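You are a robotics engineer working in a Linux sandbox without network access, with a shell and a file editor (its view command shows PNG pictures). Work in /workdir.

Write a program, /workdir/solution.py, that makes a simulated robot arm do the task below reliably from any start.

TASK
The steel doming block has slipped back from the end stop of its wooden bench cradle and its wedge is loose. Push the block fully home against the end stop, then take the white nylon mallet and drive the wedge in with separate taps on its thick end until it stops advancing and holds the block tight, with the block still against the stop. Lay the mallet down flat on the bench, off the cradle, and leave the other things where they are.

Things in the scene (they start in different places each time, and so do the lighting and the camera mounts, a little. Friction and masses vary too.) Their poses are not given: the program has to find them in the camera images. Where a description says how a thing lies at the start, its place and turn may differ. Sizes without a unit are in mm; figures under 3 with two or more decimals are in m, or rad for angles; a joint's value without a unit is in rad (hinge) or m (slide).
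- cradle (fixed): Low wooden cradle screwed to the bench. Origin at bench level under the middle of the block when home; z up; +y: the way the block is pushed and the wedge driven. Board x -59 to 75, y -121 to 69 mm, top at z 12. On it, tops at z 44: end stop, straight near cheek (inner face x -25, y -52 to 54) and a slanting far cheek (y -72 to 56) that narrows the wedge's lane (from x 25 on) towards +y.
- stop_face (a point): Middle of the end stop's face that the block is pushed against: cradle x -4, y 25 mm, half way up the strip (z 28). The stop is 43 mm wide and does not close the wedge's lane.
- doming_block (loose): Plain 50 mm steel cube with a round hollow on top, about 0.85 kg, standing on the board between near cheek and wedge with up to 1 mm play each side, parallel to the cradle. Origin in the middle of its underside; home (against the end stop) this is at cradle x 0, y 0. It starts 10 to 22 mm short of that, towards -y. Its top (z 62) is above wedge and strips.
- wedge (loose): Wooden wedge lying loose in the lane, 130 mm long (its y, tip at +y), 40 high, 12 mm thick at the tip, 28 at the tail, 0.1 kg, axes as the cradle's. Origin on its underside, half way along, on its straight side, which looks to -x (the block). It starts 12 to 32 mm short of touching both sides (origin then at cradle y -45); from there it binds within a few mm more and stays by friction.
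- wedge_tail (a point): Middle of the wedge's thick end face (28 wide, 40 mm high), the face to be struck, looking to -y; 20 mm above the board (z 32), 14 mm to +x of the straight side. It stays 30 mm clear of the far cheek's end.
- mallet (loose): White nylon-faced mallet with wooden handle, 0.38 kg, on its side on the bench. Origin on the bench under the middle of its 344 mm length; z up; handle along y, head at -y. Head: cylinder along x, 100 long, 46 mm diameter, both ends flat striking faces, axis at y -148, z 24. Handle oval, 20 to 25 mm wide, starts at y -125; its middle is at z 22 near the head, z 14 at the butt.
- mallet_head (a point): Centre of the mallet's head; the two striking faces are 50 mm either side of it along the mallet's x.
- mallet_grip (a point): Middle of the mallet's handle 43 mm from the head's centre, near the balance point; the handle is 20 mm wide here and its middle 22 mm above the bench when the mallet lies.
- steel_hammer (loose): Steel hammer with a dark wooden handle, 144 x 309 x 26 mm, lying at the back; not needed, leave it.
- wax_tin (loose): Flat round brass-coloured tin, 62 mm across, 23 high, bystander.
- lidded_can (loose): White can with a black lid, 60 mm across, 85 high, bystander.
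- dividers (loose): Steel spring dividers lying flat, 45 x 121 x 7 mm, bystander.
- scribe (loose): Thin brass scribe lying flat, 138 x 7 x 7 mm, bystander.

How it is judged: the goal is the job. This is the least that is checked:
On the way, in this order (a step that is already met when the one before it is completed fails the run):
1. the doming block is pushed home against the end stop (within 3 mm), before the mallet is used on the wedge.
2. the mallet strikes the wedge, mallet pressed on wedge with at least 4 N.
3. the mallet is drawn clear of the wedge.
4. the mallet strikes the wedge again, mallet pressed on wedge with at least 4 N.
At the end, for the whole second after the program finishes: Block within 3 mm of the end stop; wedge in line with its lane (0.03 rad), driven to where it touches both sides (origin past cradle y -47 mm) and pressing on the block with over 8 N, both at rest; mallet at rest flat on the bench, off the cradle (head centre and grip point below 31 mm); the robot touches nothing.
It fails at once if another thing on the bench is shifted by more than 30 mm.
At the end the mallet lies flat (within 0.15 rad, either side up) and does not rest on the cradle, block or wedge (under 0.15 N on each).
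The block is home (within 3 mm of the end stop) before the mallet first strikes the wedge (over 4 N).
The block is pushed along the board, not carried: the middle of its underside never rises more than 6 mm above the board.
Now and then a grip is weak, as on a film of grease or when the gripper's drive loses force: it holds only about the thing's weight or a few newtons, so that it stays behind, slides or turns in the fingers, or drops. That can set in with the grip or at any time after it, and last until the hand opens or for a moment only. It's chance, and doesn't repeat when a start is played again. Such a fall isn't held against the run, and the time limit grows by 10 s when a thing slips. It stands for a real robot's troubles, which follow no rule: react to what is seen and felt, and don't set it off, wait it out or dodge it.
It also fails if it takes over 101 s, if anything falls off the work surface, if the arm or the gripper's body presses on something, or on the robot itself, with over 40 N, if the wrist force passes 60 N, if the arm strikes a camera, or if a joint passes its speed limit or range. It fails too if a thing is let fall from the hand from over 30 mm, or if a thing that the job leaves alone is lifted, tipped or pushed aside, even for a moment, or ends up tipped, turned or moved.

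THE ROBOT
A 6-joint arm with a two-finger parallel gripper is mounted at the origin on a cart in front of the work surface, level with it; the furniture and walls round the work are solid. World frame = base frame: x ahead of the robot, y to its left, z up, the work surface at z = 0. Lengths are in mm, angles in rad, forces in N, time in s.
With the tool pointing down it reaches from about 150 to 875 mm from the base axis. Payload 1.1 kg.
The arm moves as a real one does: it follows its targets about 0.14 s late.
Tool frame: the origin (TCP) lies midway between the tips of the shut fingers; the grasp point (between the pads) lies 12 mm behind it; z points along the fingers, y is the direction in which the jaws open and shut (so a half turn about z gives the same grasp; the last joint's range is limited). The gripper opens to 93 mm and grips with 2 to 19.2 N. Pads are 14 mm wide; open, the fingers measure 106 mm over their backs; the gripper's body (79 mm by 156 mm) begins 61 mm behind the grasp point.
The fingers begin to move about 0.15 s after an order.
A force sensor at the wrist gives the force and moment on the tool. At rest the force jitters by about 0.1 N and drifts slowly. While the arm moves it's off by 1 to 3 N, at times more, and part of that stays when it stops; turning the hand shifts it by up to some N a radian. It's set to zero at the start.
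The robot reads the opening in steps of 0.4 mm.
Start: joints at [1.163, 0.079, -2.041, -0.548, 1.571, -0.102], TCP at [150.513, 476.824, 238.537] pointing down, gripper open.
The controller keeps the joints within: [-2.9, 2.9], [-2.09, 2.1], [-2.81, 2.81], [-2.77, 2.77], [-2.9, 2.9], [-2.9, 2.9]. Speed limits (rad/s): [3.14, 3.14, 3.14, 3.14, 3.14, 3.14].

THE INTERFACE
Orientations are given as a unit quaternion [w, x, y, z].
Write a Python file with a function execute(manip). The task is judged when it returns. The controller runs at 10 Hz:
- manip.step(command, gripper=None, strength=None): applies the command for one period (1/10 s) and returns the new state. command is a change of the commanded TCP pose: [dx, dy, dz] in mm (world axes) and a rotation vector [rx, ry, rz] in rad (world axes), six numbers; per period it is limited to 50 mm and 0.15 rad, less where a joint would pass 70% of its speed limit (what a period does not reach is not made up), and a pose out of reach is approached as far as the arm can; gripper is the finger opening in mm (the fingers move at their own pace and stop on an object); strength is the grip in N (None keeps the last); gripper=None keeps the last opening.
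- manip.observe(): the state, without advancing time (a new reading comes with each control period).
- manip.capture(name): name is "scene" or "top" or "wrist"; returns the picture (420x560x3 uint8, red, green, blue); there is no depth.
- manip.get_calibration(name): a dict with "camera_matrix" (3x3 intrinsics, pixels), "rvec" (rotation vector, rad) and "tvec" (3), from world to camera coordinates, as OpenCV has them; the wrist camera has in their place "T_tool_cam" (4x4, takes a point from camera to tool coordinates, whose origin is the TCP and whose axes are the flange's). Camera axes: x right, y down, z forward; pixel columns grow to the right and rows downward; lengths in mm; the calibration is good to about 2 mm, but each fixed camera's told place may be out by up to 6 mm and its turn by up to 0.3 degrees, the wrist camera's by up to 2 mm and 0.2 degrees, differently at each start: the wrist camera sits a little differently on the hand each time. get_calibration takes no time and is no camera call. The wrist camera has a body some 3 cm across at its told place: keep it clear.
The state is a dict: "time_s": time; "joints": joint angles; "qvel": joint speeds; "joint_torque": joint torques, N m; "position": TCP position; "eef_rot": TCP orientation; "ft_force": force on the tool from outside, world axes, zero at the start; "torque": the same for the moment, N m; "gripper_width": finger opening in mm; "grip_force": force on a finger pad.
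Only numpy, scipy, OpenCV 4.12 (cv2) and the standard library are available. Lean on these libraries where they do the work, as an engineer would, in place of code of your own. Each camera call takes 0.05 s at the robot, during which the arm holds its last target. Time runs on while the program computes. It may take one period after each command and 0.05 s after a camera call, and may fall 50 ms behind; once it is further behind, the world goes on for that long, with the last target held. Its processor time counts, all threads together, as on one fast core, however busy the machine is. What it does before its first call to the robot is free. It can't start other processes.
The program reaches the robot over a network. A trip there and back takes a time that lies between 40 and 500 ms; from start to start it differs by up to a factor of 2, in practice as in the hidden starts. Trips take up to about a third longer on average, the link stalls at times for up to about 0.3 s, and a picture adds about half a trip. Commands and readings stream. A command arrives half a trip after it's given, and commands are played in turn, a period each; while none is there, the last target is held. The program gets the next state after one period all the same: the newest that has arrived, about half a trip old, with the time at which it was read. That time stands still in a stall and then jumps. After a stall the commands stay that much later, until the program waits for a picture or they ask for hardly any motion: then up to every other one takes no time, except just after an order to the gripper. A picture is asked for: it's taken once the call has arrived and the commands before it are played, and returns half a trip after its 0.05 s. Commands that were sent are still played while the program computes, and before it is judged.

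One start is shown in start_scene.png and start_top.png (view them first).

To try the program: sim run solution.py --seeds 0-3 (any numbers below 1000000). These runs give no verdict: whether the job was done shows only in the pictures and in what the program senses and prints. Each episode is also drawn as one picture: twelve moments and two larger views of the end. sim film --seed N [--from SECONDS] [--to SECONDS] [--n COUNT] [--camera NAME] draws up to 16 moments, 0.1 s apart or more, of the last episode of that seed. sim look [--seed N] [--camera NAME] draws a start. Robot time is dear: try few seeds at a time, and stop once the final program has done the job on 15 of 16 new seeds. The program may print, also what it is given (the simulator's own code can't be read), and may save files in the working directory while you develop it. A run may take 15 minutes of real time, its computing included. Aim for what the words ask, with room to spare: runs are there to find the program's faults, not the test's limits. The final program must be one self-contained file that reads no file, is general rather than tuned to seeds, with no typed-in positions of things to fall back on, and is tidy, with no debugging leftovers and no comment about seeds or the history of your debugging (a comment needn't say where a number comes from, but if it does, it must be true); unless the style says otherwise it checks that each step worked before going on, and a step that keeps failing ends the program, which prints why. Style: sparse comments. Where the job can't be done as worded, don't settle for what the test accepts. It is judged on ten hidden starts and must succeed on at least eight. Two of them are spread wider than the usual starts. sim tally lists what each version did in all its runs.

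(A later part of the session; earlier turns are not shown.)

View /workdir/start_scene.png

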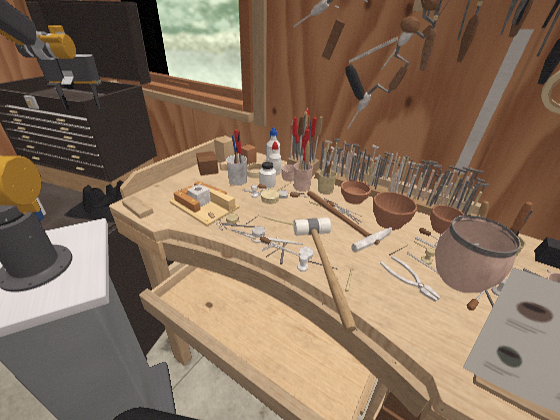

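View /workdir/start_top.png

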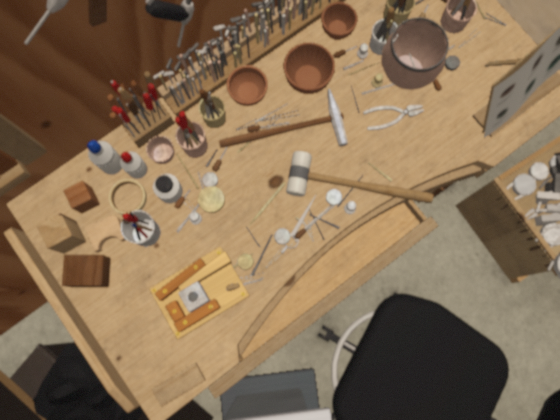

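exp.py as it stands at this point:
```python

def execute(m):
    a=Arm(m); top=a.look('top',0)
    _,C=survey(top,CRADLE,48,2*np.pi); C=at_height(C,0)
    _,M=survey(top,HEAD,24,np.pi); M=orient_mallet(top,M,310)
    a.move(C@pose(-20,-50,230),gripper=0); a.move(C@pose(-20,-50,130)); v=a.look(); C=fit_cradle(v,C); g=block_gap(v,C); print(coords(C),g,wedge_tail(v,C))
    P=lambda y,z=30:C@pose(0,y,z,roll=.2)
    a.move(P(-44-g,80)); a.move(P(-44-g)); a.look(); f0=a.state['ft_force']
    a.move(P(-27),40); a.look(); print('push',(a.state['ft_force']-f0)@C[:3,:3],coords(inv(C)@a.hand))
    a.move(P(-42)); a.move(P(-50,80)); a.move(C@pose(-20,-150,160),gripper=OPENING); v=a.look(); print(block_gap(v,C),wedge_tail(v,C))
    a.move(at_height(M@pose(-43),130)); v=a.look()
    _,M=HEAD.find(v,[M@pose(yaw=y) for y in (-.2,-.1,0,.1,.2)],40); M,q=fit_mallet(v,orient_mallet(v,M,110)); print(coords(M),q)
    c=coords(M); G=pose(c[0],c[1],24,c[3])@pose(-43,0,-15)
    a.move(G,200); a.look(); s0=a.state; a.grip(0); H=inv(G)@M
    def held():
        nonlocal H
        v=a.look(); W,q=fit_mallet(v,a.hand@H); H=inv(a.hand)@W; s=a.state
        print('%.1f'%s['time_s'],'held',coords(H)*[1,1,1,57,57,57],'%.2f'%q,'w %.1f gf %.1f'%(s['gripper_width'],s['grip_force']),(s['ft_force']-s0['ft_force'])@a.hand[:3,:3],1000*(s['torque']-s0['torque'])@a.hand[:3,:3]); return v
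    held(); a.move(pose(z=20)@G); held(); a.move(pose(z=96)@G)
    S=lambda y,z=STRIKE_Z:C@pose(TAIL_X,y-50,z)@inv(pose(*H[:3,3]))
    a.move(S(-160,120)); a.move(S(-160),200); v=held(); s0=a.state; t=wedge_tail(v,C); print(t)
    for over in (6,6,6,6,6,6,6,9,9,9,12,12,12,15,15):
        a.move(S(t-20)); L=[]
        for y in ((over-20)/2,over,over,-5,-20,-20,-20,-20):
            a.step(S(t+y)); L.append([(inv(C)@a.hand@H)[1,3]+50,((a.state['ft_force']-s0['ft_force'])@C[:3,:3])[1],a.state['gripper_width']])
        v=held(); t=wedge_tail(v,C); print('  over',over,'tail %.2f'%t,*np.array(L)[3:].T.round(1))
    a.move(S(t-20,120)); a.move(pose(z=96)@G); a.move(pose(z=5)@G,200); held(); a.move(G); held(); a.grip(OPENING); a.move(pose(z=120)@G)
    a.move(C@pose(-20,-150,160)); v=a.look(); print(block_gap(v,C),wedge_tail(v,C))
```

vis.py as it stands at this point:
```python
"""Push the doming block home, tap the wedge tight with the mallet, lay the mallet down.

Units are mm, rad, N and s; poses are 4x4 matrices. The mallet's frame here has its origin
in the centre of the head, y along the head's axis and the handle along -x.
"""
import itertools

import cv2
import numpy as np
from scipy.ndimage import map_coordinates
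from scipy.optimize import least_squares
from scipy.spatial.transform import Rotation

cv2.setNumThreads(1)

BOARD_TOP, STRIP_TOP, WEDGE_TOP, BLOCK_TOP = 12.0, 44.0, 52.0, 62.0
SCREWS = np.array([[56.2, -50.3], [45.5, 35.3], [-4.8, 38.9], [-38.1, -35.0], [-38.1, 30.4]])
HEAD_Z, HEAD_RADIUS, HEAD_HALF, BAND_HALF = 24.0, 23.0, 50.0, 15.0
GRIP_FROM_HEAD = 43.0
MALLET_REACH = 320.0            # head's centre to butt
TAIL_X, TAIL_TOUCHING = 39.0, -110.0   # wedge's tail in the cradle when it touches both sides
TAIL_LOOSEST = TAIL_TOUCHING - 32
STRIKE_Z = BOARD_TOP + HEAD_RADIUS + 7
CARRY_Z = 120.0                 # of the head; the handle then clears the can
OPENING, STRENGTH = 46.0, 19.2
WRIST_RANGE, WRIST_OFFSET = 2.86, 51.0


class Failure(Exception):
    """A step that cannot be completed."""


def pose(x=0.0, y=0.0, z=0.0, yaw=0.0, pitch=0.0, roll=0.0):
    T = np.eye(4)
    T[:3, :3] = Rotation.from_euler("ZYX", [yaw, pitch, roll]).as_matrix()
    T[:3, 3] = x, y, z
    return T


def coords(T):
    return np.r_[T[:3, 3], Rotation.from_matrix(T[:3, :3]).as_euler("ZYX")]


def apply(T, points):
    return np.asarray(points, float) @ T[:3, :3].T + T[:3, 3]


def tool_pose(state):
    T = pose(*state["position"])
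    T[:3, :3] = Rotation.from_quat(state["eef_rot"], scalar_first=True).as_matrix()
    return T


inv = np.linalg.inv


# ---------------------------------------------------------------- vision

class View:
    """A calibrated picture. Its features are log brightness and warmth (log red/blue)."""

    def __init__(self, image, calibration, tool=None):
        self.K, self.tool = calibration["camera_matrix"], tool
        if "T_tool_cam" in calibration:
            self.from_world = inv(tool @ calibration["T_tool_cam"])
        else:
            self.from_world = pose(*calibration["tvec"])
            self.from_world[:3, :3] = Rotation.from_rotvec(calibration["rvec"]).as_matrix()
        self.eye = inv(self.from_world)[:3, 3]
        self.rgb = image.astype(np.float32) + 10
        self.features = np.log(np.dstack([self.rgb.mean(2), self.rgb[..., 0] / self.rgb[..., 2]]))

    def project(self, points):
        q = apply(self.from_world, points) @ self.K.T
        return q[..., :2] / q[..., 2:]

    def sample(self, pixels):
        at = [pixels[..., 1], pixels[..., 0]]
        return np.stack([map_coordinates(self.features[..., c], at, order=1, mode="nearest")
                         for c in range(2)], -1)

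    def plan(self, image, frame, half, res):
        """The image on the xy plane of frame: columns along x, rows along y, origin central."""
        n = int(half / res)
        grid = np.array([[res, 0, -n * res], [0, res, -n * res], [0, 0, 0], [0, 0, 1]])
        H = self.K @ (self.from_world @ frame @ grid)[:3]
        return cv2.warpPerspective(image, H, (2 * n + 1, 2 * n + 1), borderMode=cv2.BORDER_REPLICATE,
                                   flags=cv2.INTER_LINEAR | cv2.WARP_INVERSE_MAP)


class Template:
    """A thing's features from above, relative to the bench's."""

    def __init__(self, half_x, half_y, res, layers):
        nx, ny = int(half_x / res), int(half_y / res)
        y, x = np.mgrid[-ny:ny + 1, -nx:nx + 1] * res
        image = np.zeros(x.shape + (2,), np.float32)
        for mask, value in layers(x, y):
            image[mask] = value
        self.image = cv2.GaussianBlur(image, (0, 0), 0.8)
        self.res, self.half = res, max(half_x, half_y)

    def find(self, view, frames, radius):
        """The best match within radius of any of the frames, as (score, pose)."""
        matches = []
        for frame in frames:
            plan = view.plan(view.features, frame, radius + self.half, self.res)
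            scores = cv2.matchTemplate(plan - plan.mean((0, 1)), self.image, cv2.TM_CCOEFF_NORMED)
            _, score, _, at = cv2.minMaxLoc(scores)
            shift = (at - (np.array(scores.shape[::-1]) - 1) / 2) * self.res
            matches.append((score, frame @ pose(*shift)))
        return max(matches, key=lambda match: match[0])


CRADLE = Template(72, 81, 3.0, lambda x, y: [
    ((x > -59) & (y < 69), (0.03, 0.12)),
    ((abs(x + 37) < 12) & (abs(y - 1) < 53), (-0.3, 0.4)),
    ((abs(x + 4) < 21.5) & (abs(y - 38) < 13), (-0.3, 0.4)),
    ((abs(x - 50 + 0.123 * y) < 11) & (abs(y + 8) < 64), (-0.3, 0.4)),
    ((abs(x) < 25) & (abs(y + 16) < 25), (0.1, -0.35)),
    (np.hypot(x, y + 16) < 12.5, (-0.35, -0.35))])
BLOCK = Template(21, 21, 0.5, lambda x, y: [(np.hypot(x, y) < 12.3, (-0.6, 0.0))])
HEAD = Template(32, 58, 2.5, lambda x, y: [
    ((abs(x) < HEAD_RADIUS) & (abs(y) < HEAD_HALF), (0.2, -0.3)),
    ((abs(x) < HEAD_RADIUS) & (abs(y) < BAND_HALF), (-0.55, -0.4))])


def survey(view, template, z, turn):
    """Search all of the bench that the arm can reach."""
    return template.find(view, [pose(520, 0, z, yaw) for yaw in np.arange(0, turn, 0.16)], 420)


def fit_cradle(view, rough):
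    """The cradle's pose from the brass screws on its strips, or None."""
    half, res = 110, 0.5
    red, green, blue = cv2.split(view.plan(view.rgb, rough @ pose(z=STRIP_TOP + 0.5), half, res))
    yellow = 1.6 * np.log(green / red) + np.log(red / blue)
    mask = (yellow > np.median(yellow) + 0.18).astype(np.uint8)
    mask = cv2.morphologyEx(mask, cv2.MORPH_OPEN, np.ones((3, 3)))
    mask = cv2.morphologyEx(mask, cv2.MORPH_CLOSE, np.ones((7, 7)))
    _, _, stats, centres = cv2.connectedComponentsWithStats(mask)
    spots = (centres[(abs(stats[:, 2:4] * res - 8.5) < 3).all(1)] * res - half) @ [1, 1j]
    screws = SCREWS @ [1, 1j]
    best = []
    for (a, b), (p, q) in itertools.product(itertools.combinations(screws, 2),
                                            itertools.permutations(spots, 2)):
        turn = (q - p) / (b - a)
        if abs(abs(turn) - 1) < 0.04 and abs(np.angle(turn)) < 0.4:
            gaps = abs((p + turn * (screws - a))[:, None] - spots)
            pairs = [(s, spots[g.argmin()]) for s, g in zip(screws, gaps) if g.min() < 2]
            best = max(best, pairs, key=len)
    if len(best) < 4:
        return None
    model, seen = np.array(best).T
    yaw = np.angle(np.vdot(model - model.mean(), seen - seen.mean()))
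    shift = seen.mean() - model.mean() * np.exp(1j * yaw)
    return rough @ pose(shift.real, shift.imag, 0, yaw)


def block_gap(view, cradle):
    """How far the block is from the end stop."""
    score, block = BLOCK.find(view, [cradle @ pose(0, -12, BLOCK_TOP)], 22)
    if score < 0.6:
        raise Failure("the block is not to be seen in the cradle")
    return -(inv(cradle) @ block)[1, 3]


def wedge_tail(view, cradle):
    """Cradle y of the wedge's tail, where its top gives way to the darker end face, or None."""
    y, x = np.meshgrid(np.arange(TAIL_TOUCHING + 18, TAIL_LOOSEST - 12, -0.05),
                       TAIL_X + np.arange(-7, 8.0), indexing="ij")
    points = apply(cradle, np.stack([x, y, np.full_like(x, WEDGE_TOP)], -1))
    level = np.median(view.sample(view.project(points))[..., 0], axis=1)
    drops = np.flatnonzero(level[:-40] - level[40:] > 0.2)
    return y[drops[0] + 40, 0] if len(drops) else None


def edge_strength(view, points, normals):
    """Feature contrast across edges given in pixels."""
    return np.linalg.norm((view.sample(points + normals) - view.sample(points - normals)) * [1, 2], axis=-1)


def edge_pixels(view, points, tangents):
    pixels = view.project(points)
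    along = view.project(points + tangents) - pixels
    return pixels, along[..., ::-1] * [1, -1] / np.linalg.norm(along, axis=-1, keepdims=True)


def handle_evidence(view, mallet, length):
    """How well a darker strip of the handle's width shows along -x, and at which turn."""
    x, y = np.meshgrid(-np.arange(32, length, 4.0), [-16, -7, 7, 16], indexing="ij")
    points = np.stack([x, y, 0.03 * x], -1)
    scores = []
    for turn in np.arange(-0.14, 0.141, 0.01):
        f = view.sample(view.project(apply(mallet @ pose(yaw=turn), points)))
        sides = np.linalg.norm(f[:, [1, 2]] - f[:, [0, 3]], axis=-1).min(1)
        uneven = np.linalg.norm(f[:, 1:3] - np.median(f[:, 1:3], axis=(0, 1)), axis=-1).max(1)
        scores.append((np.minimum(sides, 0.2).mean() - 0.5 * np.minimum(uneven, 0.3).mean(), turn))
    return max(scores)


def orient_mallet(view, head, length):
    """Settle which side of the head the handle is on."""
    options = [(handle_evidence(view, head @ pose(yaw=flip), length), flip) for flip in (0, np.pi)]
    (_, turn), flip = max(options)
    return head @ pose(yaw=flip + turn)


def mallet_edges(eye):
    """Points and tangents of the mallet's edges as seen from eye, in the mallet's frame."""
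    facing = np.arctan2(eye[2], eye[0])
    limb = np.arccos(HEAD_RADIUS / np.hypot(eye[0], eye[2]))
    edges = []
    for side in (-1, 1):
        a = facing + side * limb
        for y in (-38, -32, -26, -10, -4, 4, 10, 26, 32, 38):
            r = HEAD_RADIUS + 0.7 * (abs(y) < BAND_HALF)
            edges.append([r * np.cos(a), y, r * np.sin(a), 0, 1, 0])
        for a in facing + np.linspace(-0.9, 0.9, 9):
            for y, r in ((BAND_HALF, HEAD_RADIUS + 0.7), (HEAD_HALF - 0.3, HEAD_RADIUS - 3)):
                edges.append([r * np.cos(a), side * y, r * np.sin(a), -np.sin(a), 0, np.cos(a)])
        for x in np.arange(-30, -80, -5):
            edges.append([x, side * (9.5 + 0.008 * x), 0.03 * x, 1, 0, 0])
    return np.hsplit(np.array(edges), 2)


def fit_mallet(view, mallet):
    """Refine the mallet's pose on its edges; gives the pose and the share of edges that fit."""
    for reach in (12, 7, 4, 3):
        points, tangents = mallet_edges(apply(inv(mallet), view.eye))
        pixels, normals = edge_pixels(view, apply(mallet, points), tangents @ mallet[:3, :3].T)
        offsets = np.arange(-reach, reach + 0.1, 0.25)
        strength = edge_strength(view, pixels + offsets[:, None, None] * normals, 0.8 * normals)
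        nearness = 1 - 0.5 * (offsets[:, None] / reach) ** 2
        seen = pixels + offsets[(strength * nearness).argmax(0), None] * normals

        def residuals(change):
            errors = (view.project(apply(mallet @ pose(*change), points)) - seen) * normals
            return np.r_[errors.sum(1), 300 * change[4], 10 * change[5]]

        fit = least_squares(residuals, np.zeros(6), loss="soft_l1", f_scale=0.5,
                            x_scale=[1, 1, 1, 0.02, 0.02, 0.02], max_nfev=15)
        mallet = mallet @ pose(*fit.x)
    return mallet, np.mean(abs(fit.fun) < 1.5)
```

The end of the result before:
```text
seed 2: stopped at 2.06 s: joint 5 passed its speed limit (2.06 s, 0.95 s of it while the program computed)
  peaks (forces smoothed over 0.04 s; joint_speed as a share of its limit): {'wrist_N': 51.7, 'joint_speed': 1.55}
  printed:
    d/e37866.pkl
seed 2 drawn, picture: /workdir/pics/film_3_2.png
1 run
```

```bash
cd /workdir; python3 -c "
import pickle,numpy as np
np.set_printoptions(precision=2,suppress=True,linewidth=200)
l,p=pickle.load(open('d/e37866.pkl','rb'))
print(p[0][1]['position'],p[0][1]['joints'])
for c,g,s in l: print(s['time_s'],c,s['position'],s['qvel'],s['ft_force'])"
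```

View /workdir/pics/film_3_2.png

```text
[150.44 476.64 238.41] [ 1.16  0.08 -2.04 -0.55  1.57 -0.1 ]
1.2583 [ 1.61 -1.85 -0.05  0.   -0.   -0.01] [150.44 476.64 238.39] [ 0. -0. -0. -0.  0. -0.] [-0.07 -0.03  0.03]
1.3583 [ 4.79 -5.52 -0.14  0.   -0.   -0.02] [150.45 476.64 238.42] [ 0.  0.  0. -0.  0.  0.] [-0.15 -0.22 -0.11]
1.4667 [ 7.86 -9.06 -0.23  0.   -0.   -0.03] [150.68 476.53 238.76] [-0.02 -0.02 -0.   -0.    0.   -0.  ] [ 0.06  0.06 -0.36]
1.5667 [ 10.76 -12.4   -0.31   0.    -0.    -0.04] [147.4  475.81 238.46] [-0.01 -0.07 -0.1  -0.06 -0.07 -0.11] [-23.63   2.4    2.91]
1.6583 [ 13.42 -15.47  -0.39   0.    -0.    -0.04] [148.26 471.54 238.23] [-0.12 -0.12 -0.14  0.01  0.15  0.02] [-27.75   0.08   4.29]
1.7667 [ 15.77 -18.19  -0.45   0.    -0.    -0.05] [149.38 464.11 237.46] [-0.25 -0.17 -0.2   0.    0.38  0.04] [-31.97   0.02   2.95]
1.8583 [ 17.78 -20.5   -0.51   0.    -0.    -0.06] [150.47 456.75 236.84] [-0.35 -0.2  -0.24 -0.    0.59  0.05] [-33.64   0.13   1.61]
1.9667 [ 19.39 -22.35  -0.56   0.    -0.    -0.06] [152.5  447.15 236.94] [-0.45 -0.23 -0.27  0.    0.72  0.04] [-35.72   1.19   0.11]
```

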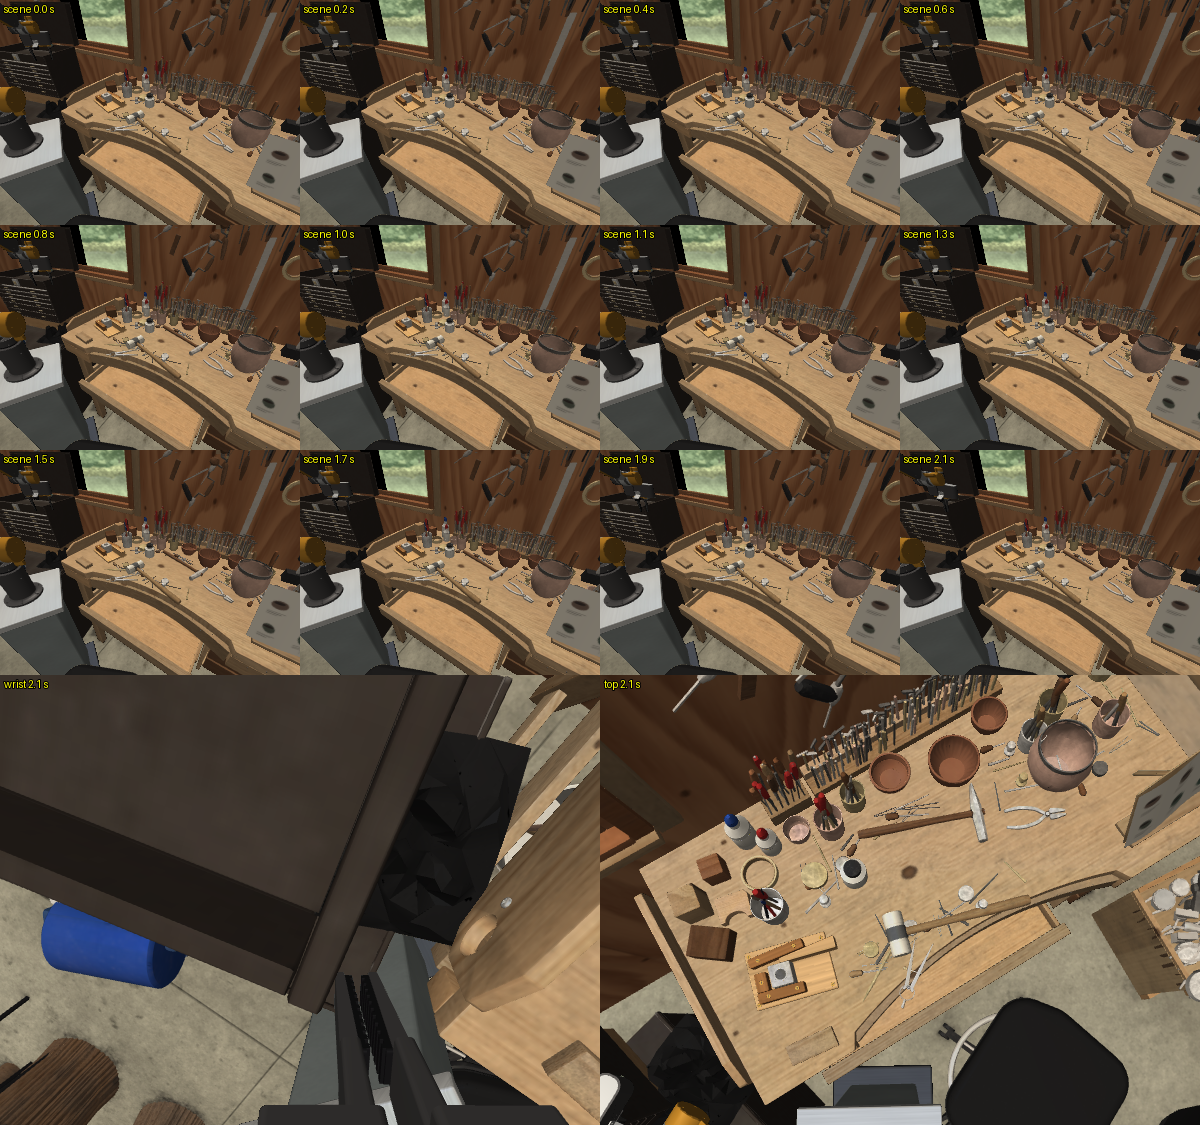

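```bash
cd /workdir; for s in 2 5 7; do p=$(sim look --seed $s --camera wrist | awk '{print $2}'); mv $p lk/wr$s.png; done; python3 -c "
import pickle,numpy as np,cv2
from vis import *
np.set_printoptions(precision=2,suppress=True,linewidth=200)
l,p=pickle.load(open('d/p1.pkl','rb'))
for c,s in l[:26]: print(s['time_s'],c,s['position'],s['ft_force'],s['torque'],s['qvel'][4])
l,p=pickle.load(open('d/e37866.pkl','rb'))
for c,g,s in l: print(s['time_s'],s['position'],s['ft_force'],s['torque'],s['gripper_width'],s['grip_force'])
d=pickle.load(open('d/st0.pkl','rb'))
i=[d['wrist'][...,::-1]]+[cv2.imread('lk/wr%d.png'%s) for s in (2,5,7)]
sc=cv2.resize(d['scene'][:210,:280,::-1],None,fx=4,fy=4,interpolation=cv2.INTER_CUBIC)
o=np.vstack([np.hstack(i[:2]),np.hstack(i[2:]),sc]); cv2.imwrite('r.png',(255*(o/255.)**.6).astype('u1'))"
```

View /workdir/r.png

```text
0.0 [151.61 474.66 238.3 ] [150.45 476.65 238.31] [0. 0. 0.] [-0. -0.  0.] -0.002762479993005233
0.1 [155.07 468.74 238.3 ] [150.42 476.65 238.39] [-0.02 -0.1   0.02] [0.   0.   0.01] -0.00039568716055484333
0.2083 [160.78 458.99 238.29] [150.43 476.65 238.55] [-0.19  0.18  0.01] [0.   0.01 0.  ] -0.001756253735619574
0.3083 [168.61 445.59 238.28] [151.37 475.79 239.34] [-0.34  0.43  0.38] [0.02 0.01 0.  ] 0.00406271908896098
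0.4 [178.43 428.8  238.27] [153.8  471.44 239.09] [-0.77  0.43  0.49] [ 0.02  0.01 -0.01] -0.00039800730167769273
0.5 [190.06 408.93 238.26] [158.65 463.01 238.74] [-0.1   0.44  0.34] [0.01 0.01 0.  ] 0.0008401490539042645
0.6 [203.27 386.34 238.24] [165.73 451.04 238.67] [-0.58  0.17 -0.09] [ 0.02 -0.01  0.  ] 2.096720854754448e-05
0.7 [217.82 361.47 238.22] [174.86 435.68 238.7 ] [-0.47  0.09  0.08] [ 0.01 -0.02 -0.  ] -0.0012027347216386126
0.7917 [233.44 334.76 238.2 ] [184.83 419.04 238.86] [ 0.1   0.57 -0.88] [ 0.   -0.02 -0.01] 5.218951547008427e-05
0.9 [249.84 306.73 238.18] [198.48 396.32 239.09] [ 0.47 -0.97 -0.38] [ 0.01 -0.04 -0.01] 0.002136315103105937
1.0 [266.71 277.88 238.16] [212.47 372.61 239.14] [ 2.04 -0.11 -0.94] [-0.02 -0.05 -0.01] 0.0017688179219617626
1.1083 [283.74 248.77 238.14] [228.51 345.37 239.24] [ 2.39 -0.18 -0.07] [-0.03 -0.08 -0.01] -0.001641502559263979
1.2 [300.61 219.92 238.12] [242.57 321.47 239.23] [ 3.64  0.29 -0.54] [-0.03 -0.09 -0.02] -2.2654726683611062e-05
1.3 [317.01 191.89 238.1 ] [258.97 293.6  239.22] [ 1.4  -1.66 -0.41] [-0.04 -0.1  -0.02] 0.00010340086173461261
1.4 [332.63 165.18 238.08] [275.86 264.87 239.27] [ 3.47 -0.05 -0.7 ] [-0.07 -0.12 -0.02] -0.00011026241512346698
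1.5 [347.18 140.3  238.06] [292.73 236.03 239.27] [ 4.35 -1.1  -0.08] [-0.08 -0.13 -0.03] -0.0025208895802983932
1.6083 [360.39 117.72 238.05] [310.63 205.35 239.28] [ 4.24 -0.95  1.06] [-0.11 -0.15 -0.04] 0.0006344839034796648
1.7 [372.01  97.85 238.03] [325.1  180.3  239.26] [ 4.84 -3.02 -0.2 ] [-0.12 -0.17 -0.04] -0.0007672985243607498
1.8 [381.83  81.06 238.02] [338.92 154.12 238.77] [ 3.72 -3.03 -0.55] [-0.15 -0.16 -0.04] 0.0018682178031251592
1.9 [389.67  67.66 238.01] [352.54 130.36 238.82] [ 5.52 -4.43  0.04] [-0.17 -0.18 -0.05] -0.002393157620680061
2.0083 [395.37  57.91 238.01] [365.75 107.38 238.78] [ 5.81 -5.21  0.07] [-0.18 -0.18 -0.05] 0.0007094310926566135
2.1083 [398.84  51.99 238.  ] [376.18  89.17 238.72] [ 5.16 -4.76  0.29] [-0.19 -0.19 -0.05] 0.001359690427984194
2.2083 [400.  50. 238.] [384.74  74.2  238.64] [ 3.86 -5.47  0.11] [-0.2  -0.18 -0.06] -0.0024272361421911136
2.3083 [400.  50. 238.] [391.33  62.77 238.6 ] [ 5.06 -4.76  0.8 ] [-0.21 -0.19 -0.06] 0.0008150877950899814
2.4083 [400.  50. 238.] [396.12  55.29 238.55] [ 5.82 -5.67 -0.29] [-0.21 -0.19 -0.06] 0.0007966701227967459
2.4917 [400.  50. 238.] [398.34  52.01 238.37] [ 4.92 -5.75 -0.39] [-0.21 -0.19 -0.06] -0.00017460607902995261
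1.2583 [150.44 476.64 238.39] [-0.07 -0.03  0.03] [0.   0.01 0.  ] 92.96399999999998 0.0
1.3583 [150.45 476.64 238.42] [-0.15 -0.22 -0.11] [-0. -0.  0.] 92.96399999999998 0.0
1.4667 [150.68 476.53 238.76] [ 0.06  0.06 -0.36] [0.   0.01 0.  ] 92.96399999999998 0.0
1.5667 [147.4  475.81 238.46] [-23.63   2.4    2.91] [0.35 3.49 0.48] 77.34299999999999 13.866606209393808
1.6583 [148.26 471.54 238.23] [-27.75   0.08   4.29] [0.09 4.53 0.58] 68.58 14.22843244889009
1.7667 [149.38 464.11 237.46] [-31.97   0.02   2.95] [0.12 5.17 0.61] 53.721 14.285447846993975
1.8583 [150.47 456.75 236.84] [-33.64   0.13   1.61] [0.12 5.23 0.66] 38.862 14.50412066210447
1.9667 [152.5  447.15 236.94] [-35.72   1.19   0.11] [0.1  5.36 0.75] 19.05 14.826139658689499
```

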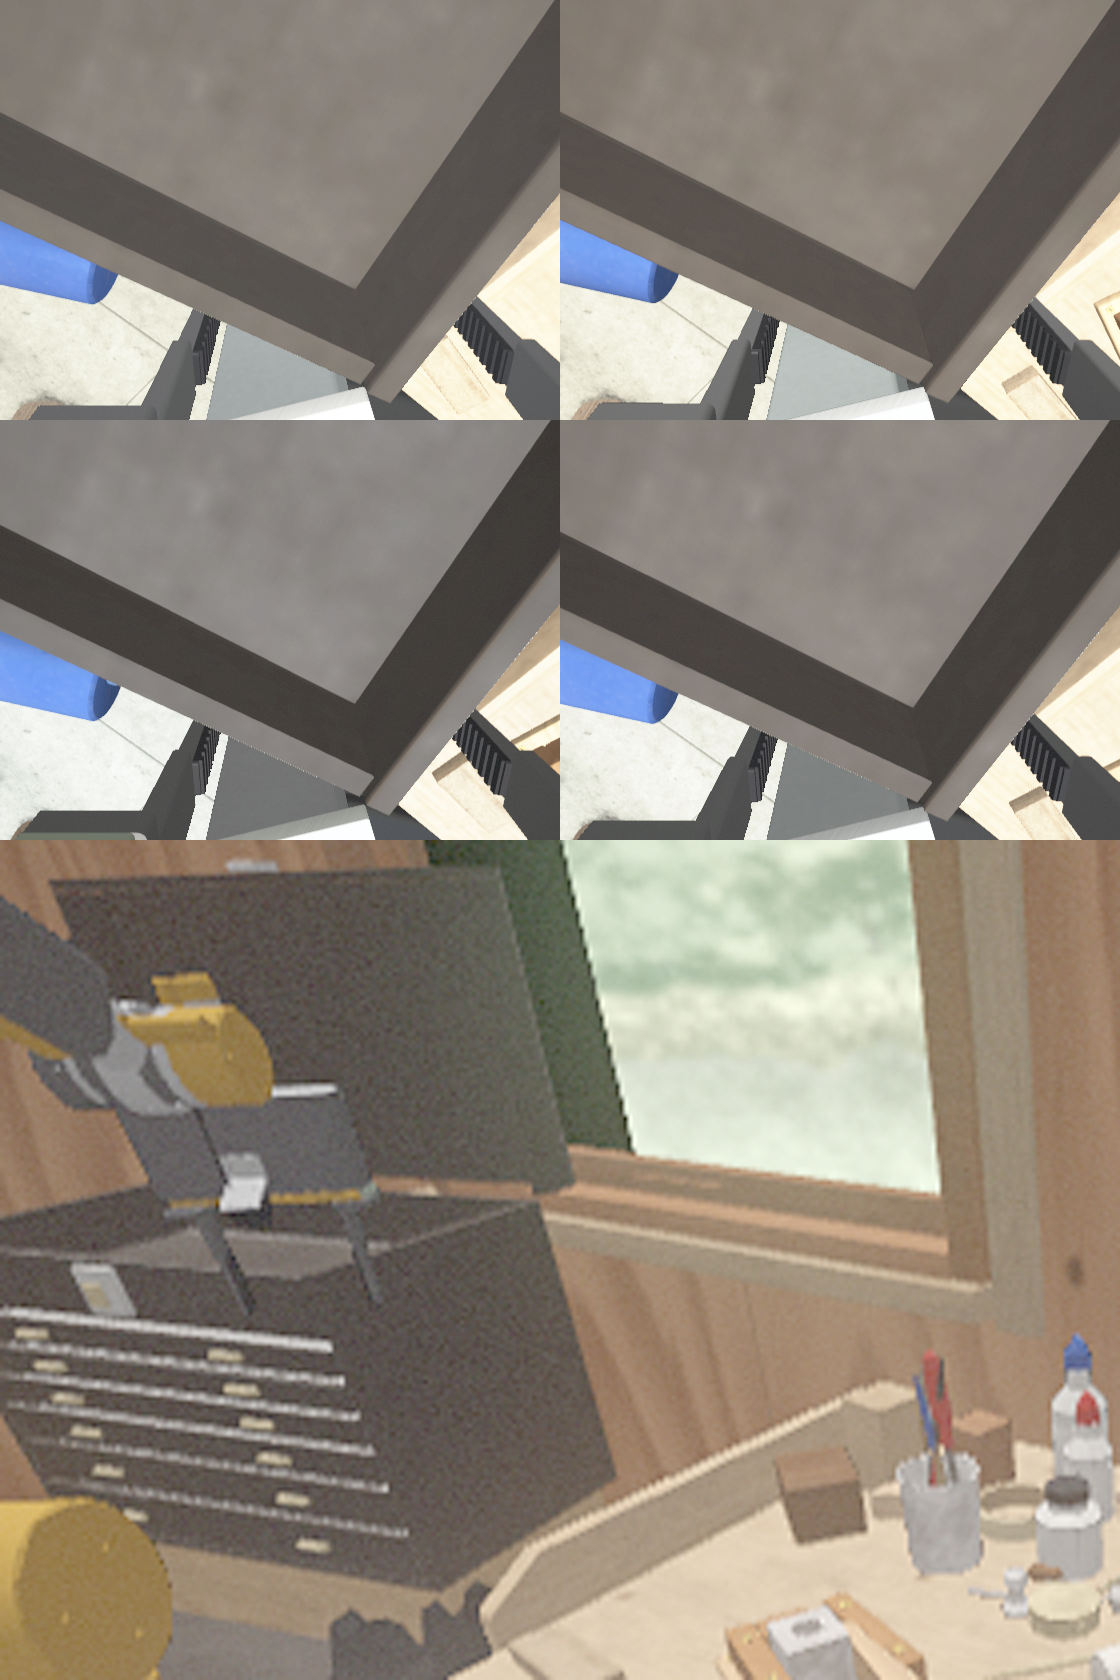

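```bash
cd /workdir; sed -i 's/    a.move(C@pose(-20,-50,230),gripper=0); a.move(C@pose(-20,-50,130));/    a.move(a.target@pose(-80,0,30)); a.move(C@pose(-20,-50,140),gripper=0);/' exp.py; cat vis.py ctl.py exp.py dev.py > probe.py; sim run probe.py --seeds 2
```

```text
seed 2: ran (53.76 s, 1.01 s of it while the program computed)
  peaks (forces smoothed over 0.04 s; joint_speed as a share of its limit): {'wrist_N': 27.26, 'joint_speed': 0.48}
  printed:
    [438.38 195.27   0.     0.25   0.     0.  ] 10.0 -140.49999999999724
    push [-3.43 -9.44  4.6 ] [  0.06 -29.79  30.18  -0.    -0.     0.19]
    -0.4999999999999858 -140.54999999999723
    [528.91 -69.6   24.4    1.81   0.    -0.01] 0.9743589743589743
    15.5 held [42.83 -0.65 15.03  0.14 -0.05 -0.96] 0.91 w 19.4 gf 19.2 [0.15 0.27 0.83] [ 27.78 -57.26  -9.98]
    16.4 held [42.76 -0.53 17.2  -0.13 -0.2  -0.82] 0.92 w 19.4 gf 19.2 [-0.07  0.25 -3.59] [  -5.77 -100.53   -0.03]
    20.2 held [42.7  -0.53 17.04 -0.03 -0.38 -0.72] 0.94 w 19.4 gf 19.2 [-1.9  -1.31 -3.53] [   1.51 -144.01  -32.7 ]
    -139.54999999999728
    21.8 held [42.71 -0.5  17.09 -0.09 -0.55 -0.72] 0.92 w 19.4 gf 19.2 [-0.08 -0.05 -0.07] [-2.46  9.02 -7.8 ]
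      over 6 tail -133.00 [-146.2 -136.6 -134.7 -143.  -155.6] [ 0.3  0.5  0.7  1.4 -1. ] [19.4 19.4 19.4 19.4 19.4]
    23.4 held [42.66 -0.52 17.05  0.01 -0.69 -0.83] 0.92 w 19.4 gf 19.2 [-0.06  0.05  0.14] [-2.96 10.26 -2.01]
      over 6 tail -126.60 [-138.9 -129.2 -128.8 -138.6 -149.7] [-0.8  0.6  0.8  0.3 -1.2] [19.4 19.4 19.4 19.4 19.4]
    25.0 held [42.72 -0.52 17.1   0.01 -0.84 -0.75] 0.92 w 19.4 gf 19.2 [-0.11  0.01  0.07] [ 0.22  6.21 -2.68]
      over 6 tail -120.10 [-134.1 -123.2 -122.1 -127.2 -142.1] [-1.1 -0.1  1.4  0.8 -1.2] [19.4 19.4 19.4 19.4 19.4]
    26.6 held [42.64 -0.55 17.07 -0.03 -0.98 -0.91] 0.90 w 19.4 gf 19.2 [-0.08 -0.16 -0.01] [ 5.49  5.24 -2.2 ]
      over 6 tail -113.65 [-126.6 -117.3 -115.9 -123.6 -135.6] [ 0.2  0.1  1.2 -0.1 -1.1] [19.4 19.4 19.4 19.4 19.4]
    28.2 held [42.72 -0.51 17.13  0.04 -1.09 -0.8 ] 0.92 w 19.4 gf 19.2 [ 0.14 -0.    0.06] [ 1.57  3.17 -1.42]
      over 6 tail -107.85 [-122.7 -110.5 -109.3 -117.  -129. ] [-0.8 -0.9  1.6  0.9 -1.6] [19.4 19.4 19.4 19.4 19.4]
    29.9 held [42.77 -0.9  17.89 -0.65 -1.27 -0.58] 0.94 w 19.4 gf 19.2 [-0.19  0.2  -0.02] [  1.34  16.92 -10.2 ]
      over 6 tail -107.90 [-117.9 -108.7 -108.  -109.9 -119.7] [ -0.2  -9.2 -12.3   1.4  -1.9] [19.4 19.4 19.4 19.4 19.4]
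    31.4 held [42.79 -0.99 18.06 -0.86 -1.46 -0.53] 0.94 w 19.4 gf 19.2 [-0.25 -0.15 -0.15] [-7.64  6.63 -1.35]
      over 6 tail -107.85 [-116.8 -108.4 -108.4 -112.6 -122.3] [ -0.9 -13.7  -9.8   0.8  -1. ] [19.4 19.4 19.4 19.4 19.4]
    32.9 held [42.62 -1.76 19.03 -1.78 -1.8   0.02] 0.90 w 19.4 gf 19.1 [-0.47  0.05 -0.27] [-4.29 12.21 -6.21]
      over 9 tail -107.75 [-114.2 -108.  -107.7 -112.2 -122.8] [ -0.3 -18.5 -10.7   1.2  -1.5] [19.4 19.4 19.4 19.4 19.4]
    34.4 held [42.72 -1.92 18.95 -1.99 -2.03 -0.04] 0.88 w 19.4 gf 19.1 [-0.18 -0.11  0.2 ] [  5.61  31.09 -11.22]
      over 9 tail -107.75 [-114.  -108.2 -108.4 -111.7 -122.5] [ -0.4 -21.4 -11.1   0.6  -0.7] [19.4 19.4 19.4 19.4 19.4]
    35.9 held [42.72 -1.95 18.94 -2.08 -2.29 -0.  ] 0.91 w 19.4 gf 19.1 [ 0.01  0.03 -0.06] [ 5.52 27.61 -1.22]
      over 9 tail -107.75 [-117.5 -108.5 -108.3 -110.1 -121.3] [ -1.1 -18.3 -17.5   2.4  -1.7] [19.4 19.4 19.4 19.4 19.4]
    37.4 held [42.81 -2.8  18.85 -2.88 -2.53  0.3 ] 0.87 w 19.4 gf 18.9 [-0.06  0.39  0.21] [ 5.09 65.55 -8.8 ]
      over 12 tail -107.75 [-112.6 -107.8 -107.7 -111.1 -122.5] [ -0.9 -26.2 -17.7   1.7  -0.6] [19.4 19.8 19.8 19.4 19.4]
    38.9 held [42.98 -3.56 18.87 -3.7  -2.76  0.54] 0.90 w 19.4 gf 18.7 [-0.19  0.24  0.31] [ 17.54  97.91 -18.17]
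      over 12 tail -107.80 [-112.5 -108.1 -108.  -112.  -121.7] [ -0.6 -27.4 -18.9   1.4  -1. ] [19.4 19.8 19.8 19.4 19.4]
    40.4 held [43.04 -4.   18.85 -4.32 -3.04  0.74] 0.95 w 19.8 gf 18.6 [-0.16  0.17  0.3 ] [ 13.88 103.76 -18.24]
      over 12 tail -107.75 [-111.3 -108.4 -108.4 -113.1 -122.4] [  0.6 -26.9 -17.6  -0.1  -0.7] [19.4 20.2 19.8 19.8 19.8]
    41.9 held [43.19 -5.03 18.85 -5.34 -3.27  1.17] 0.85 w 19.8 gf 18.4 [-0.15  0.23  0.51] [ 20.76 113.88 -15.87]
      over 15 tail -107.70 [-112.5 -108.2 -107.9 -111.1 -122.5] [ -0.2 -26.8 -23.8   1.7  -0.8] [19.8 20.2 20.2 19.8 19.8]
    43.4 held [43.32 -5.91 18.93 -6.59 -3.7   1.93] 0.91 w 20.2 gf 18.1 [-0.13  0.15  0.29] [ 17.17 115.83 -24.69]
      over 15 tail -107.75 [-110.6 -108.5 -108.5 -113.1 -122.5] [-11.5 -27.2 -21.    0.8  -0.8] [19.8 20.6 20.6 20.2 20.2]
    47.3 held [45.75 -3.14 24.43 -4.22 -3.26  2.68] 0.59 w 19.4 gf 19.2 [ 1.6  -1.72  0.73] [157.01  91.21  17.16]
    48.1 held [45.97 -2.5  21.82 -2.06 -3.56 -1.78] 0.51 w 19.4 gf 19.2 [ 2.5   1.12 10.4 ] [ 331.12 -120.41   47.21]
    -0.4999999999999858 -108.04999999999909
    d/e37866.pkl
seed 2 drawn, picture: /workdir/pics/film_4_2.png
1 run
```

```bash
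cd /workdir; sed -i 's/300 \* change\[4\]/15 * change[4]/' vis.py; cat > t3.py <<'E'
exec(open('vis.py').read()+open('ctl.py').read())
import pickle
np.set_printoptions(precision=2,suppress=True,linewidth=150)
l,pics=pickle.load(open('d/e37866.pkl','rb')); H=pose(43,0,15); o=[]
for k,p in enumerate(pics):
    if not 15<p[1]['gripper_width']<25: continue
    v=View(p[0],p[2],tool_pose(p[1])); W,q=fit_mallet(v,v.tool@DOWN@H); H=inv(v.tool@DOWN)@W; print(k,p[1]['time_s'],coords(H)*[1,1,1,57,57,57],round(q,2),round(-57*(H[2,3]-15)/43,1))
    im=p[0][...,::-1].copy()
    for u in v.project(apply(W,mallet_edges(apply(inv(W),v.eye))[0])): cv2.circle(im,tuple(np.round(u).astype(int).tolist()),1,(0,0,255),-1)
    o.append(im)
o=[pics[4][0][...,::-1],o[2],o[7],o[-4],o[-2],pics[-1][0][...,::-1]]
cv2.imwrite('w.png',np.vstack([np.hstack(o[:3]),np.hstack(o[3:])]))
E
python3 t3.py
```

View /workdir/w.png

```text
7 14.7 [42.85 -0.69 14.95  0.28 -1.06 -1.13] 0.94 0.1
8 15.4833 [42.86 -0.68 14.97  0.27 -0.97 -1.12] 0.94 0.0
9 16.3833 [42.76 -0.64 17.03  0.31 -3.41 -1.06] 0.94 -2.7
10 20.25 [42.68 -0.61 16.98  0.22 -2.87 -0.95] 0.94 -2.6
11 21.7667 [42.72 -0.59 17.05  0.31 -3.23 -1.  ] 0.94 -2.7
12 23.375 [42.69 -0.6  17.06  0.36 -3.37 -1.06] 0.92 -2.7
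13 25.0167 [42.74 -0.58 17.09  0.31 -3.33 -0.99] 0.94 -2.8
14 26.625 [42.65 -0.58 17.08  0.19 -2.98 -1.05] 0.92 -2.8
15 28.225 [42.74 -0.56 17.11  0.3  -3.03 -0.97] 0.95 -2.8
16 29.85 [42.77 -1.   17.83 -0.2  -4.24 -0.9 ] 0.95 -3.7
17 31.35 [42.78 -1.11 17.93 -0.25 -4.87 -0.92] 0.95 -3.9
18 32.8833 [42.61 -1.91 19.02 -1.3  -5.74 -0.54] 0.92 -5.3
19 34.375 [42.7  -2.04 18.91 -1.64 -5.25 -0.41] 0.92 -5.2
20 35.8917 [42.7  -2.1  18.86 -1.56 -5.5  -0.47] 0.91 -5.1
21 37.4 [42.82 -2.93 18.8  -2.47 -5.62 -0.07] 0.95 -5.0
22 38.9083 [42.99 -3.66 18.76 -3.34 -5.63  0.3 ] 0.92 -5.0
23 40.3833 [43.04 -4.12 18.75 -3.98 -5.39  0.46] 0.92 -5.0
24 41.9167 [43.19 -5.09 18.8  -5.2  -5.38  1.07] 0.91 -5.0
25 43.4083 [43.3  -6.05 18.81 -6.31 -5.37  1.57] 0.92 -5.0
26 47.3083 [45.4  -2.96 22.46 -5.7   5.81  0.71] 0.62 -9.9
27 48.1167 [ 45.78  -2.47  21.67  -0.64 -11.47  -2.4 ] 0.64 -8.8
```

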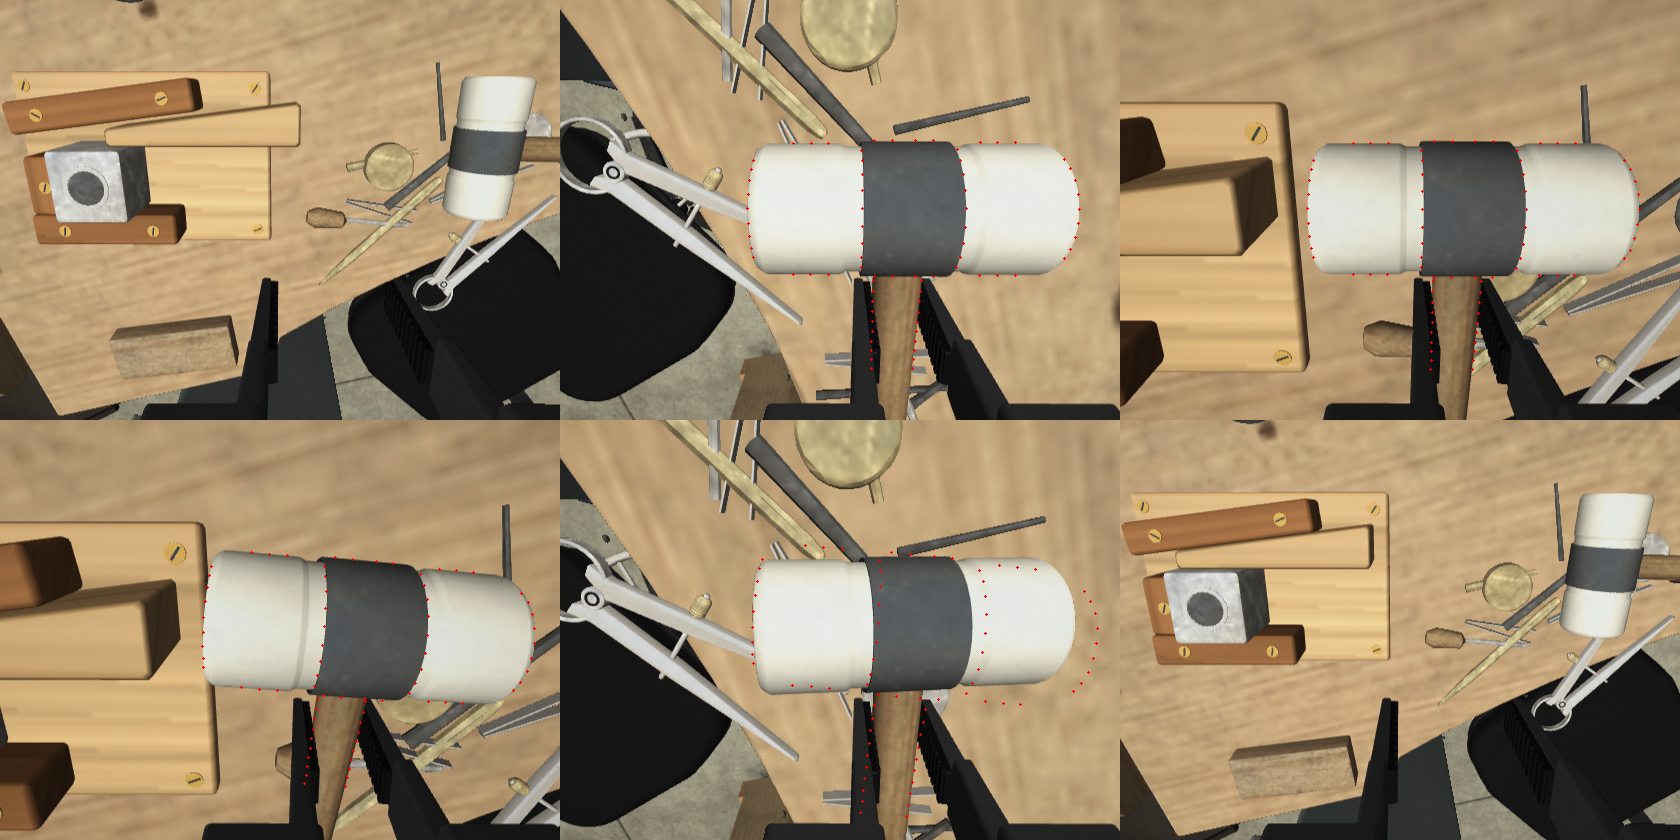

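```bash
cd /workdir; python3 - <<'E'
s=open('vis.py').read()
s=s.replace("def fit_mallet(view, mallet):","def fit_mallet(view, mallet, reaches):").replace("for reach in (12, 7, 4, 3):","for reach in reaches:").replace("10 * change[5]","3 * change[5]")
s+='''

def find_mallet(view, guess, radius=40, turns=(-0.4, -0.2, 0, 0.2, 0.4)):
    """The mallet's pose at or near the guess, or None."""
    best = fit_mallet(view, guess, (10, 5, 3))
    x, y, z, yaw = coords(guess)[:4]
    for rise in (0, -18, 18, 36):
        if best[1] > 0.8:
            break
        score, head = HEAD.find(view, [pose(x, y, z + rise, yaw + turn) for turn in turns], radius)
        if score > 0.5:
            best = max(best, fit_mallet(view, head, (20, 16, 12, 8, 5, 3)), key=lambda fit: fit[1])
    return best[0] if best[1] > 0.68 else None
'''
open('vis.py','w').write(s)
E
sed -i 's/W,q=fit_mallet(v,v.tool@DOWN@H)/W=find_mallet(v,v.tool@DOWN@H);q=fit_mallet(v,W,(3,))[1]/' t3.py; python3 t3.py | tail -3
cat > exp.py <<'E'

def execute(m):
    a=Arm(m); top=a.look('top',0); GR=58
    _,C=survey(top,CRADLE,48,2*np.pi); C=at_height(C,0)
    _,M=survey(top,HEAD,24,np.pi); M=orient_mallet(top,M,310)
    a.move(a.target@pose(-80,0,30)); a.move(C@pose(-20,-50,140),gripper=0); v=a.look(); C=fit_cradle(v,C); g=block_gap(v,C); print(coords(C),g,wedge_tail(v,C))
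    P=lambda y,z=30:C@pose(0,y,z,roll=.2)
    a.move(P(-44-g,80)); a.move(P(-44-g)); a.look(); f0=a.state['ft_force']
    a.move(P(-27),40); a.look(); print('push',(a.state['ft_force']-f0)@C[:3,:3],coords(inv(C)@a.hand))
    a.move(P(-42)); a.move(P(-50,80)); a.move(C@pose(-20,-150,160),gripper=OPENING); v=a.look(); print(block_gap(v,C),wedge_tail(v,C))
    a.move(at_height(M@pose(-43),130)); v=a.look()
    M=find_mallet(v,M); print(coords(M))
    c=coords(M); M=pose(c[0],c[1],24,c[3]); G=M@pose(-GR,0,-15)
    a.move(G,200); a.look(); s0=a.state; a.grip(0); H=inv(G)@M
    def held():
        nonlocal H
        v=a.look(); W=find_mallet(v,a.hand@H); H=inv(a.hand)@W; s=a.state
        print('%.1f'%s['time_s'],'held',coords(H)*[1,1,1,57,57,57],'w %.1f gf %.1f'%(s['gripper_width'],s['grip_force']),(s['ft_force']-s0['ft_force'])@a.hand[:3,:3],1000*(s['torque']-s0['torque'])@a.hand[:3,:3]); return v
    held(); a.move(pose(z=40)@G); held(); a.move(pose(z=96)@G)
    S=lambda y,z=STRIKE_Z:C@pose(TAIL_X+5,y-50,z,pitch=.12)@inv(pose(*H[:3,3]))
    a.move(S(-160,120)); a.move(S(-160),200); v=held(); s0=a.state; t=wedge_tail(v,C); print(t)
    n=0
    while n<4:
        over=7 if t<-112 else 9
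        n+=over==9
        a.move(S(t-20)); L=[]
        for y in ((over-20)/2,over,over,-5,-20,-20,-20,-20):
            a.step(S(t+y)); L.append([(inv(C)@a.hand@H)[1,3]+50,((a.state['ft_force']-s0['ft_force'])@C[:3,:3])[1],a.state['gripper_width']])
        v=held(); t=wedge_tail(v,C); print('  over',over,'tail %.2f'%t,*np.array(L)[3:].T.round(1))
    a.move(S(t-20,120)); held(); a.move(pose(z=96)@G); a.move(pose(z=15)@G,200); held(); a.move(G); held(); a.grip(OPENING); a.move(pose(z=120)@G)
    a.move(C@pose(-20,-150,160)); v=a.look(); print(block_gap(v,C),wedge_tail(v,C))
    pull(a,C)
def pull(a,C):
    W=lambda y,z:C@pose(38.3,y,z,np.pi/2)
    a.move(W(-96,90),gripper=50); a.move(W(-96,24),100); a.grip(0); a.look(); f0=a.state['ft_force']; L=[]
    for i in range(36):
        a.step(W(-96-.5*i,24)); L.append([(inv(C)@a.hand)[1,3],((a.state['ft_force']-f0)@C[:3,:3])[1],a.state['gripper_width']])
        if L[-1][1]>32: break
    print('pull',*np.array(L).T.round(1),sep='\n'); a.grip(50); a.move(W(-100,90)); a.move(C@pose(-20,-150,160)); v=a.look(); print(block_gap(v,C),wedge_tail(v,C))
E
cat vis.py ctl.py exp.py dev.py > probe.py; sim run probe.py --seeds 3
```

```text
25 43.4083 [43.31 -6.04 18.81 -6.26 -5.33  1.58] 0.9 -5.0
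26 47.3083 [44.11 -1.17 15.67  0.03 -1.48  4.38] 0.94 -0.9
27 48.1167 [44.22 -0.95 15.51  0.06 -1.03  2.11] 0.95 -0.7
seed 3: ran (61.3 s, 1.01 s of it while the program computed)
  peaks (forces smoothed over 0.04 s; joint_speed as a share of its limit): {'wrist_N': 39.12, 'joint_speed': 0.4}
  printed:
    [418.54  95.64   0.     0.25   0.     0.  ] 16.5 -138.34999999999735
    push [ -1.66 -11.72  -0.26] [ -0.15 -30.45  30.04  -0.     0.     0.19]
    -1.000000000000007 -138.24999999999739
    [ 552.2  -186.42   25.03   -1.66    0.     -0.01]
    17.4 held [58.1  -0.15 16.14  0.31  0.06 -0.68] w 19.8 gf 19.2 [ 0.02 -0.24  0.07] [-8.41 13.5   6.97]
    18.6 held [57.94 -0.2  17.02  0.29 -1.08 -0.89] w 19.8 gf 19.2 [ 0.07  0.11 -4.14] [ 10.59 -57.29   0.97]
    22.9 held [57.95 -0.19 17.26  0.25 -1.44 -0.78] w 19.8 gf 19.2 [ 2.57  0.34 -3.89] [   9.6  -231.03    1.25]
    -137.39999999999742
    24.5 held [57.96 -0.14 17.33  0.27 -1.53 -0.73] w 19.8 gf 19.2 [-0.08  0.28  0.03] [ 1.83 -2.65  2.96]
      over 7 tail -129.65 [-153.2 -142.2 -132.1 -133.6 -143. ] [-1.4  0.5  1.2  1.5  0.3] [19.8 19.8 19.8 19.8 19.8]
    26.2 held [57.93 -0.18 17.31  0.29 -1.62 -0.77] w 19.8 gf 19.2 [-0.05  0.15  0.18] [-1.22  1.41 -2.51]
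      over 7 tail -122.25 [-145.4 -132.8 -124.6 -126.7 -138.9] [-0.6  0.9  0.8  1.2 -1.3] [19.8 19.8 19.8 19.8 19.8]
    27.9 held [57.84 -0.21 17.26  0.23 -1.43 -0.88] w 19.8 gf 19.2 [-0.22  0.18 -0.26] [ 4.72  7.51 -0.75]
      over 7 tail -114.75 [-139.7 -126.5 -117.2 -118.7 -129.1] [-0.8  0.3  0.6  1.3  0.2] [19.8 19.8 19.8 19.8 19.8]
    29.6 held [57.82 -0.2  17.31  0.34 -1.78 -0.88] w 19.8 gf 19.2 [-0.08  0.22  0.16] [6.13 3.56 8.14]
      over 7 tail -108.25 [-129.5 -117.9 -109.6 -111.9 -122.6] [ 0.7  0.2 -1.2  1.   0.6] [19.8 19.8 19.8 19.8 19.8]
    31.3 held [58.27 -2.57 17.81 -2.03 -2.07 -0.79] w 19.8 gf 19.0 [-0.15  0.15  0.08] [-7.64 14.96 -0.93]
      over 9 tail -108.30 [-123.6 -111.3 -106.7 -107.  -114. ] [ -1.1  -0.4 -15.   -5.1  -0. ] [19.8 19.8 19.8 19.8 19.8]
    32.9 held [58.62 -3.18 19.34 -2.69 -3.06 -0.45] w 19.8 gf 18.9 [-0.2   0.05  0.22] [-3.65 -1.23 -2.41]
      over 9 tail -108.20 [-124.1 -110.1 -107.5 -108.3 -115.4] [ -0.6  -6.9 -14.7  -3.8   0.4] [19.8 19.8 20.2 20.2 19.8]
    34.5 held [58.69 -3.49 21.81 -2.82 -5.84  0.28] w 19.8 gf 18.9 [-0.06  0.31  0.08] [-3.8  -2.67  9.03]
      over 9 tail -108.20 [-122.1 -110.2 -108.3 -108.4 -115.5] [ -1.1  -8.2 -20.3  -6.1   1.4] [19.8 19.8 20.2 20.2 19.8]
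    36.1 held [58.68 -3.76 22.92 -3.09 -6.91  0.55] w 19.8 gf 18.8 [0.05 0.02 0.11] [-2.45 11.2   2.49]
      over 9 tail -108.15 [-123.2 -110.3 -108.2 -109.5 -116.6] [ -0.5  -7.4 -19.5  -4.2   0.5] [19.8 19.8 20.2 20.2 19.8]
    37.5 held [58.6  -3.75 23.01 -3.1  -6.94  0.68] w 19.8 gf 18.8 [ 0.13 -0.07  0.45] [-4.75  6.81  5.06]
    41.3 held [59.14 -3.59 19.46 -2.99 -3.36 -0.39] w 19.8 gf 18.8 [ 1.18 -2.02  0.62] [-218.77  -63.76   11.84]
    42.3 held [59.51 -2.97 15.85 -2.44 -0.06 -0.8 ] w 19.8 gf 18.9 [ 1.   -2.83  3.18] [-327.08   63.93   34.13]
    -1.000000000000007 -108.24999999999908
    pull
    [ -96.1  -96.1  -96.1  -96.1  -96.1  -96.1  -96.1  -96.   -96.   -96.   -96.   -96.   -96.   -96.   -96.   -96.   -96.   -96.   -96.   -96.1  -96.1  -96.2  -96.2  -96.3
      -96.3  -96.4  -96.4  -96.6 -104.3 -106.4 -107.8 -108.7 -109.5 -110.1 -110.6 -111.2]
    [-0.1 -0.1  0.1 -0.1  0.2  1.   2.3  3.5  5.   6.4  7.9  9.  10.7 12.1 13.6 15.2 16.6 17.3 18.6 19.6 20.9 21.9 22.2 22.8 23.2 24.7 24.9 26.7  2.2  1.8  2.6  2.2  2.2
      2.5  2.4  2.4]
    [27.1 27.1 27.1 27.1 27.1 27.1 27.1 27.1 27.1 27.1 27.1 27.1 27.1 27.1 27.1 27.1 27.1 27.1 27.1 27.1 27.1 27.1 27.1 27.1 27.1 27.1 27.1 27.1 27.1 27.1 27.1 27.1 27.1
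     27.1 27.1 27.1]
    -1.000000000000007 -125.14999999999812
    d/e29968.pkl
seed 3 drawn, picture: /workdir/pics/film_5_3.png
1 run
```

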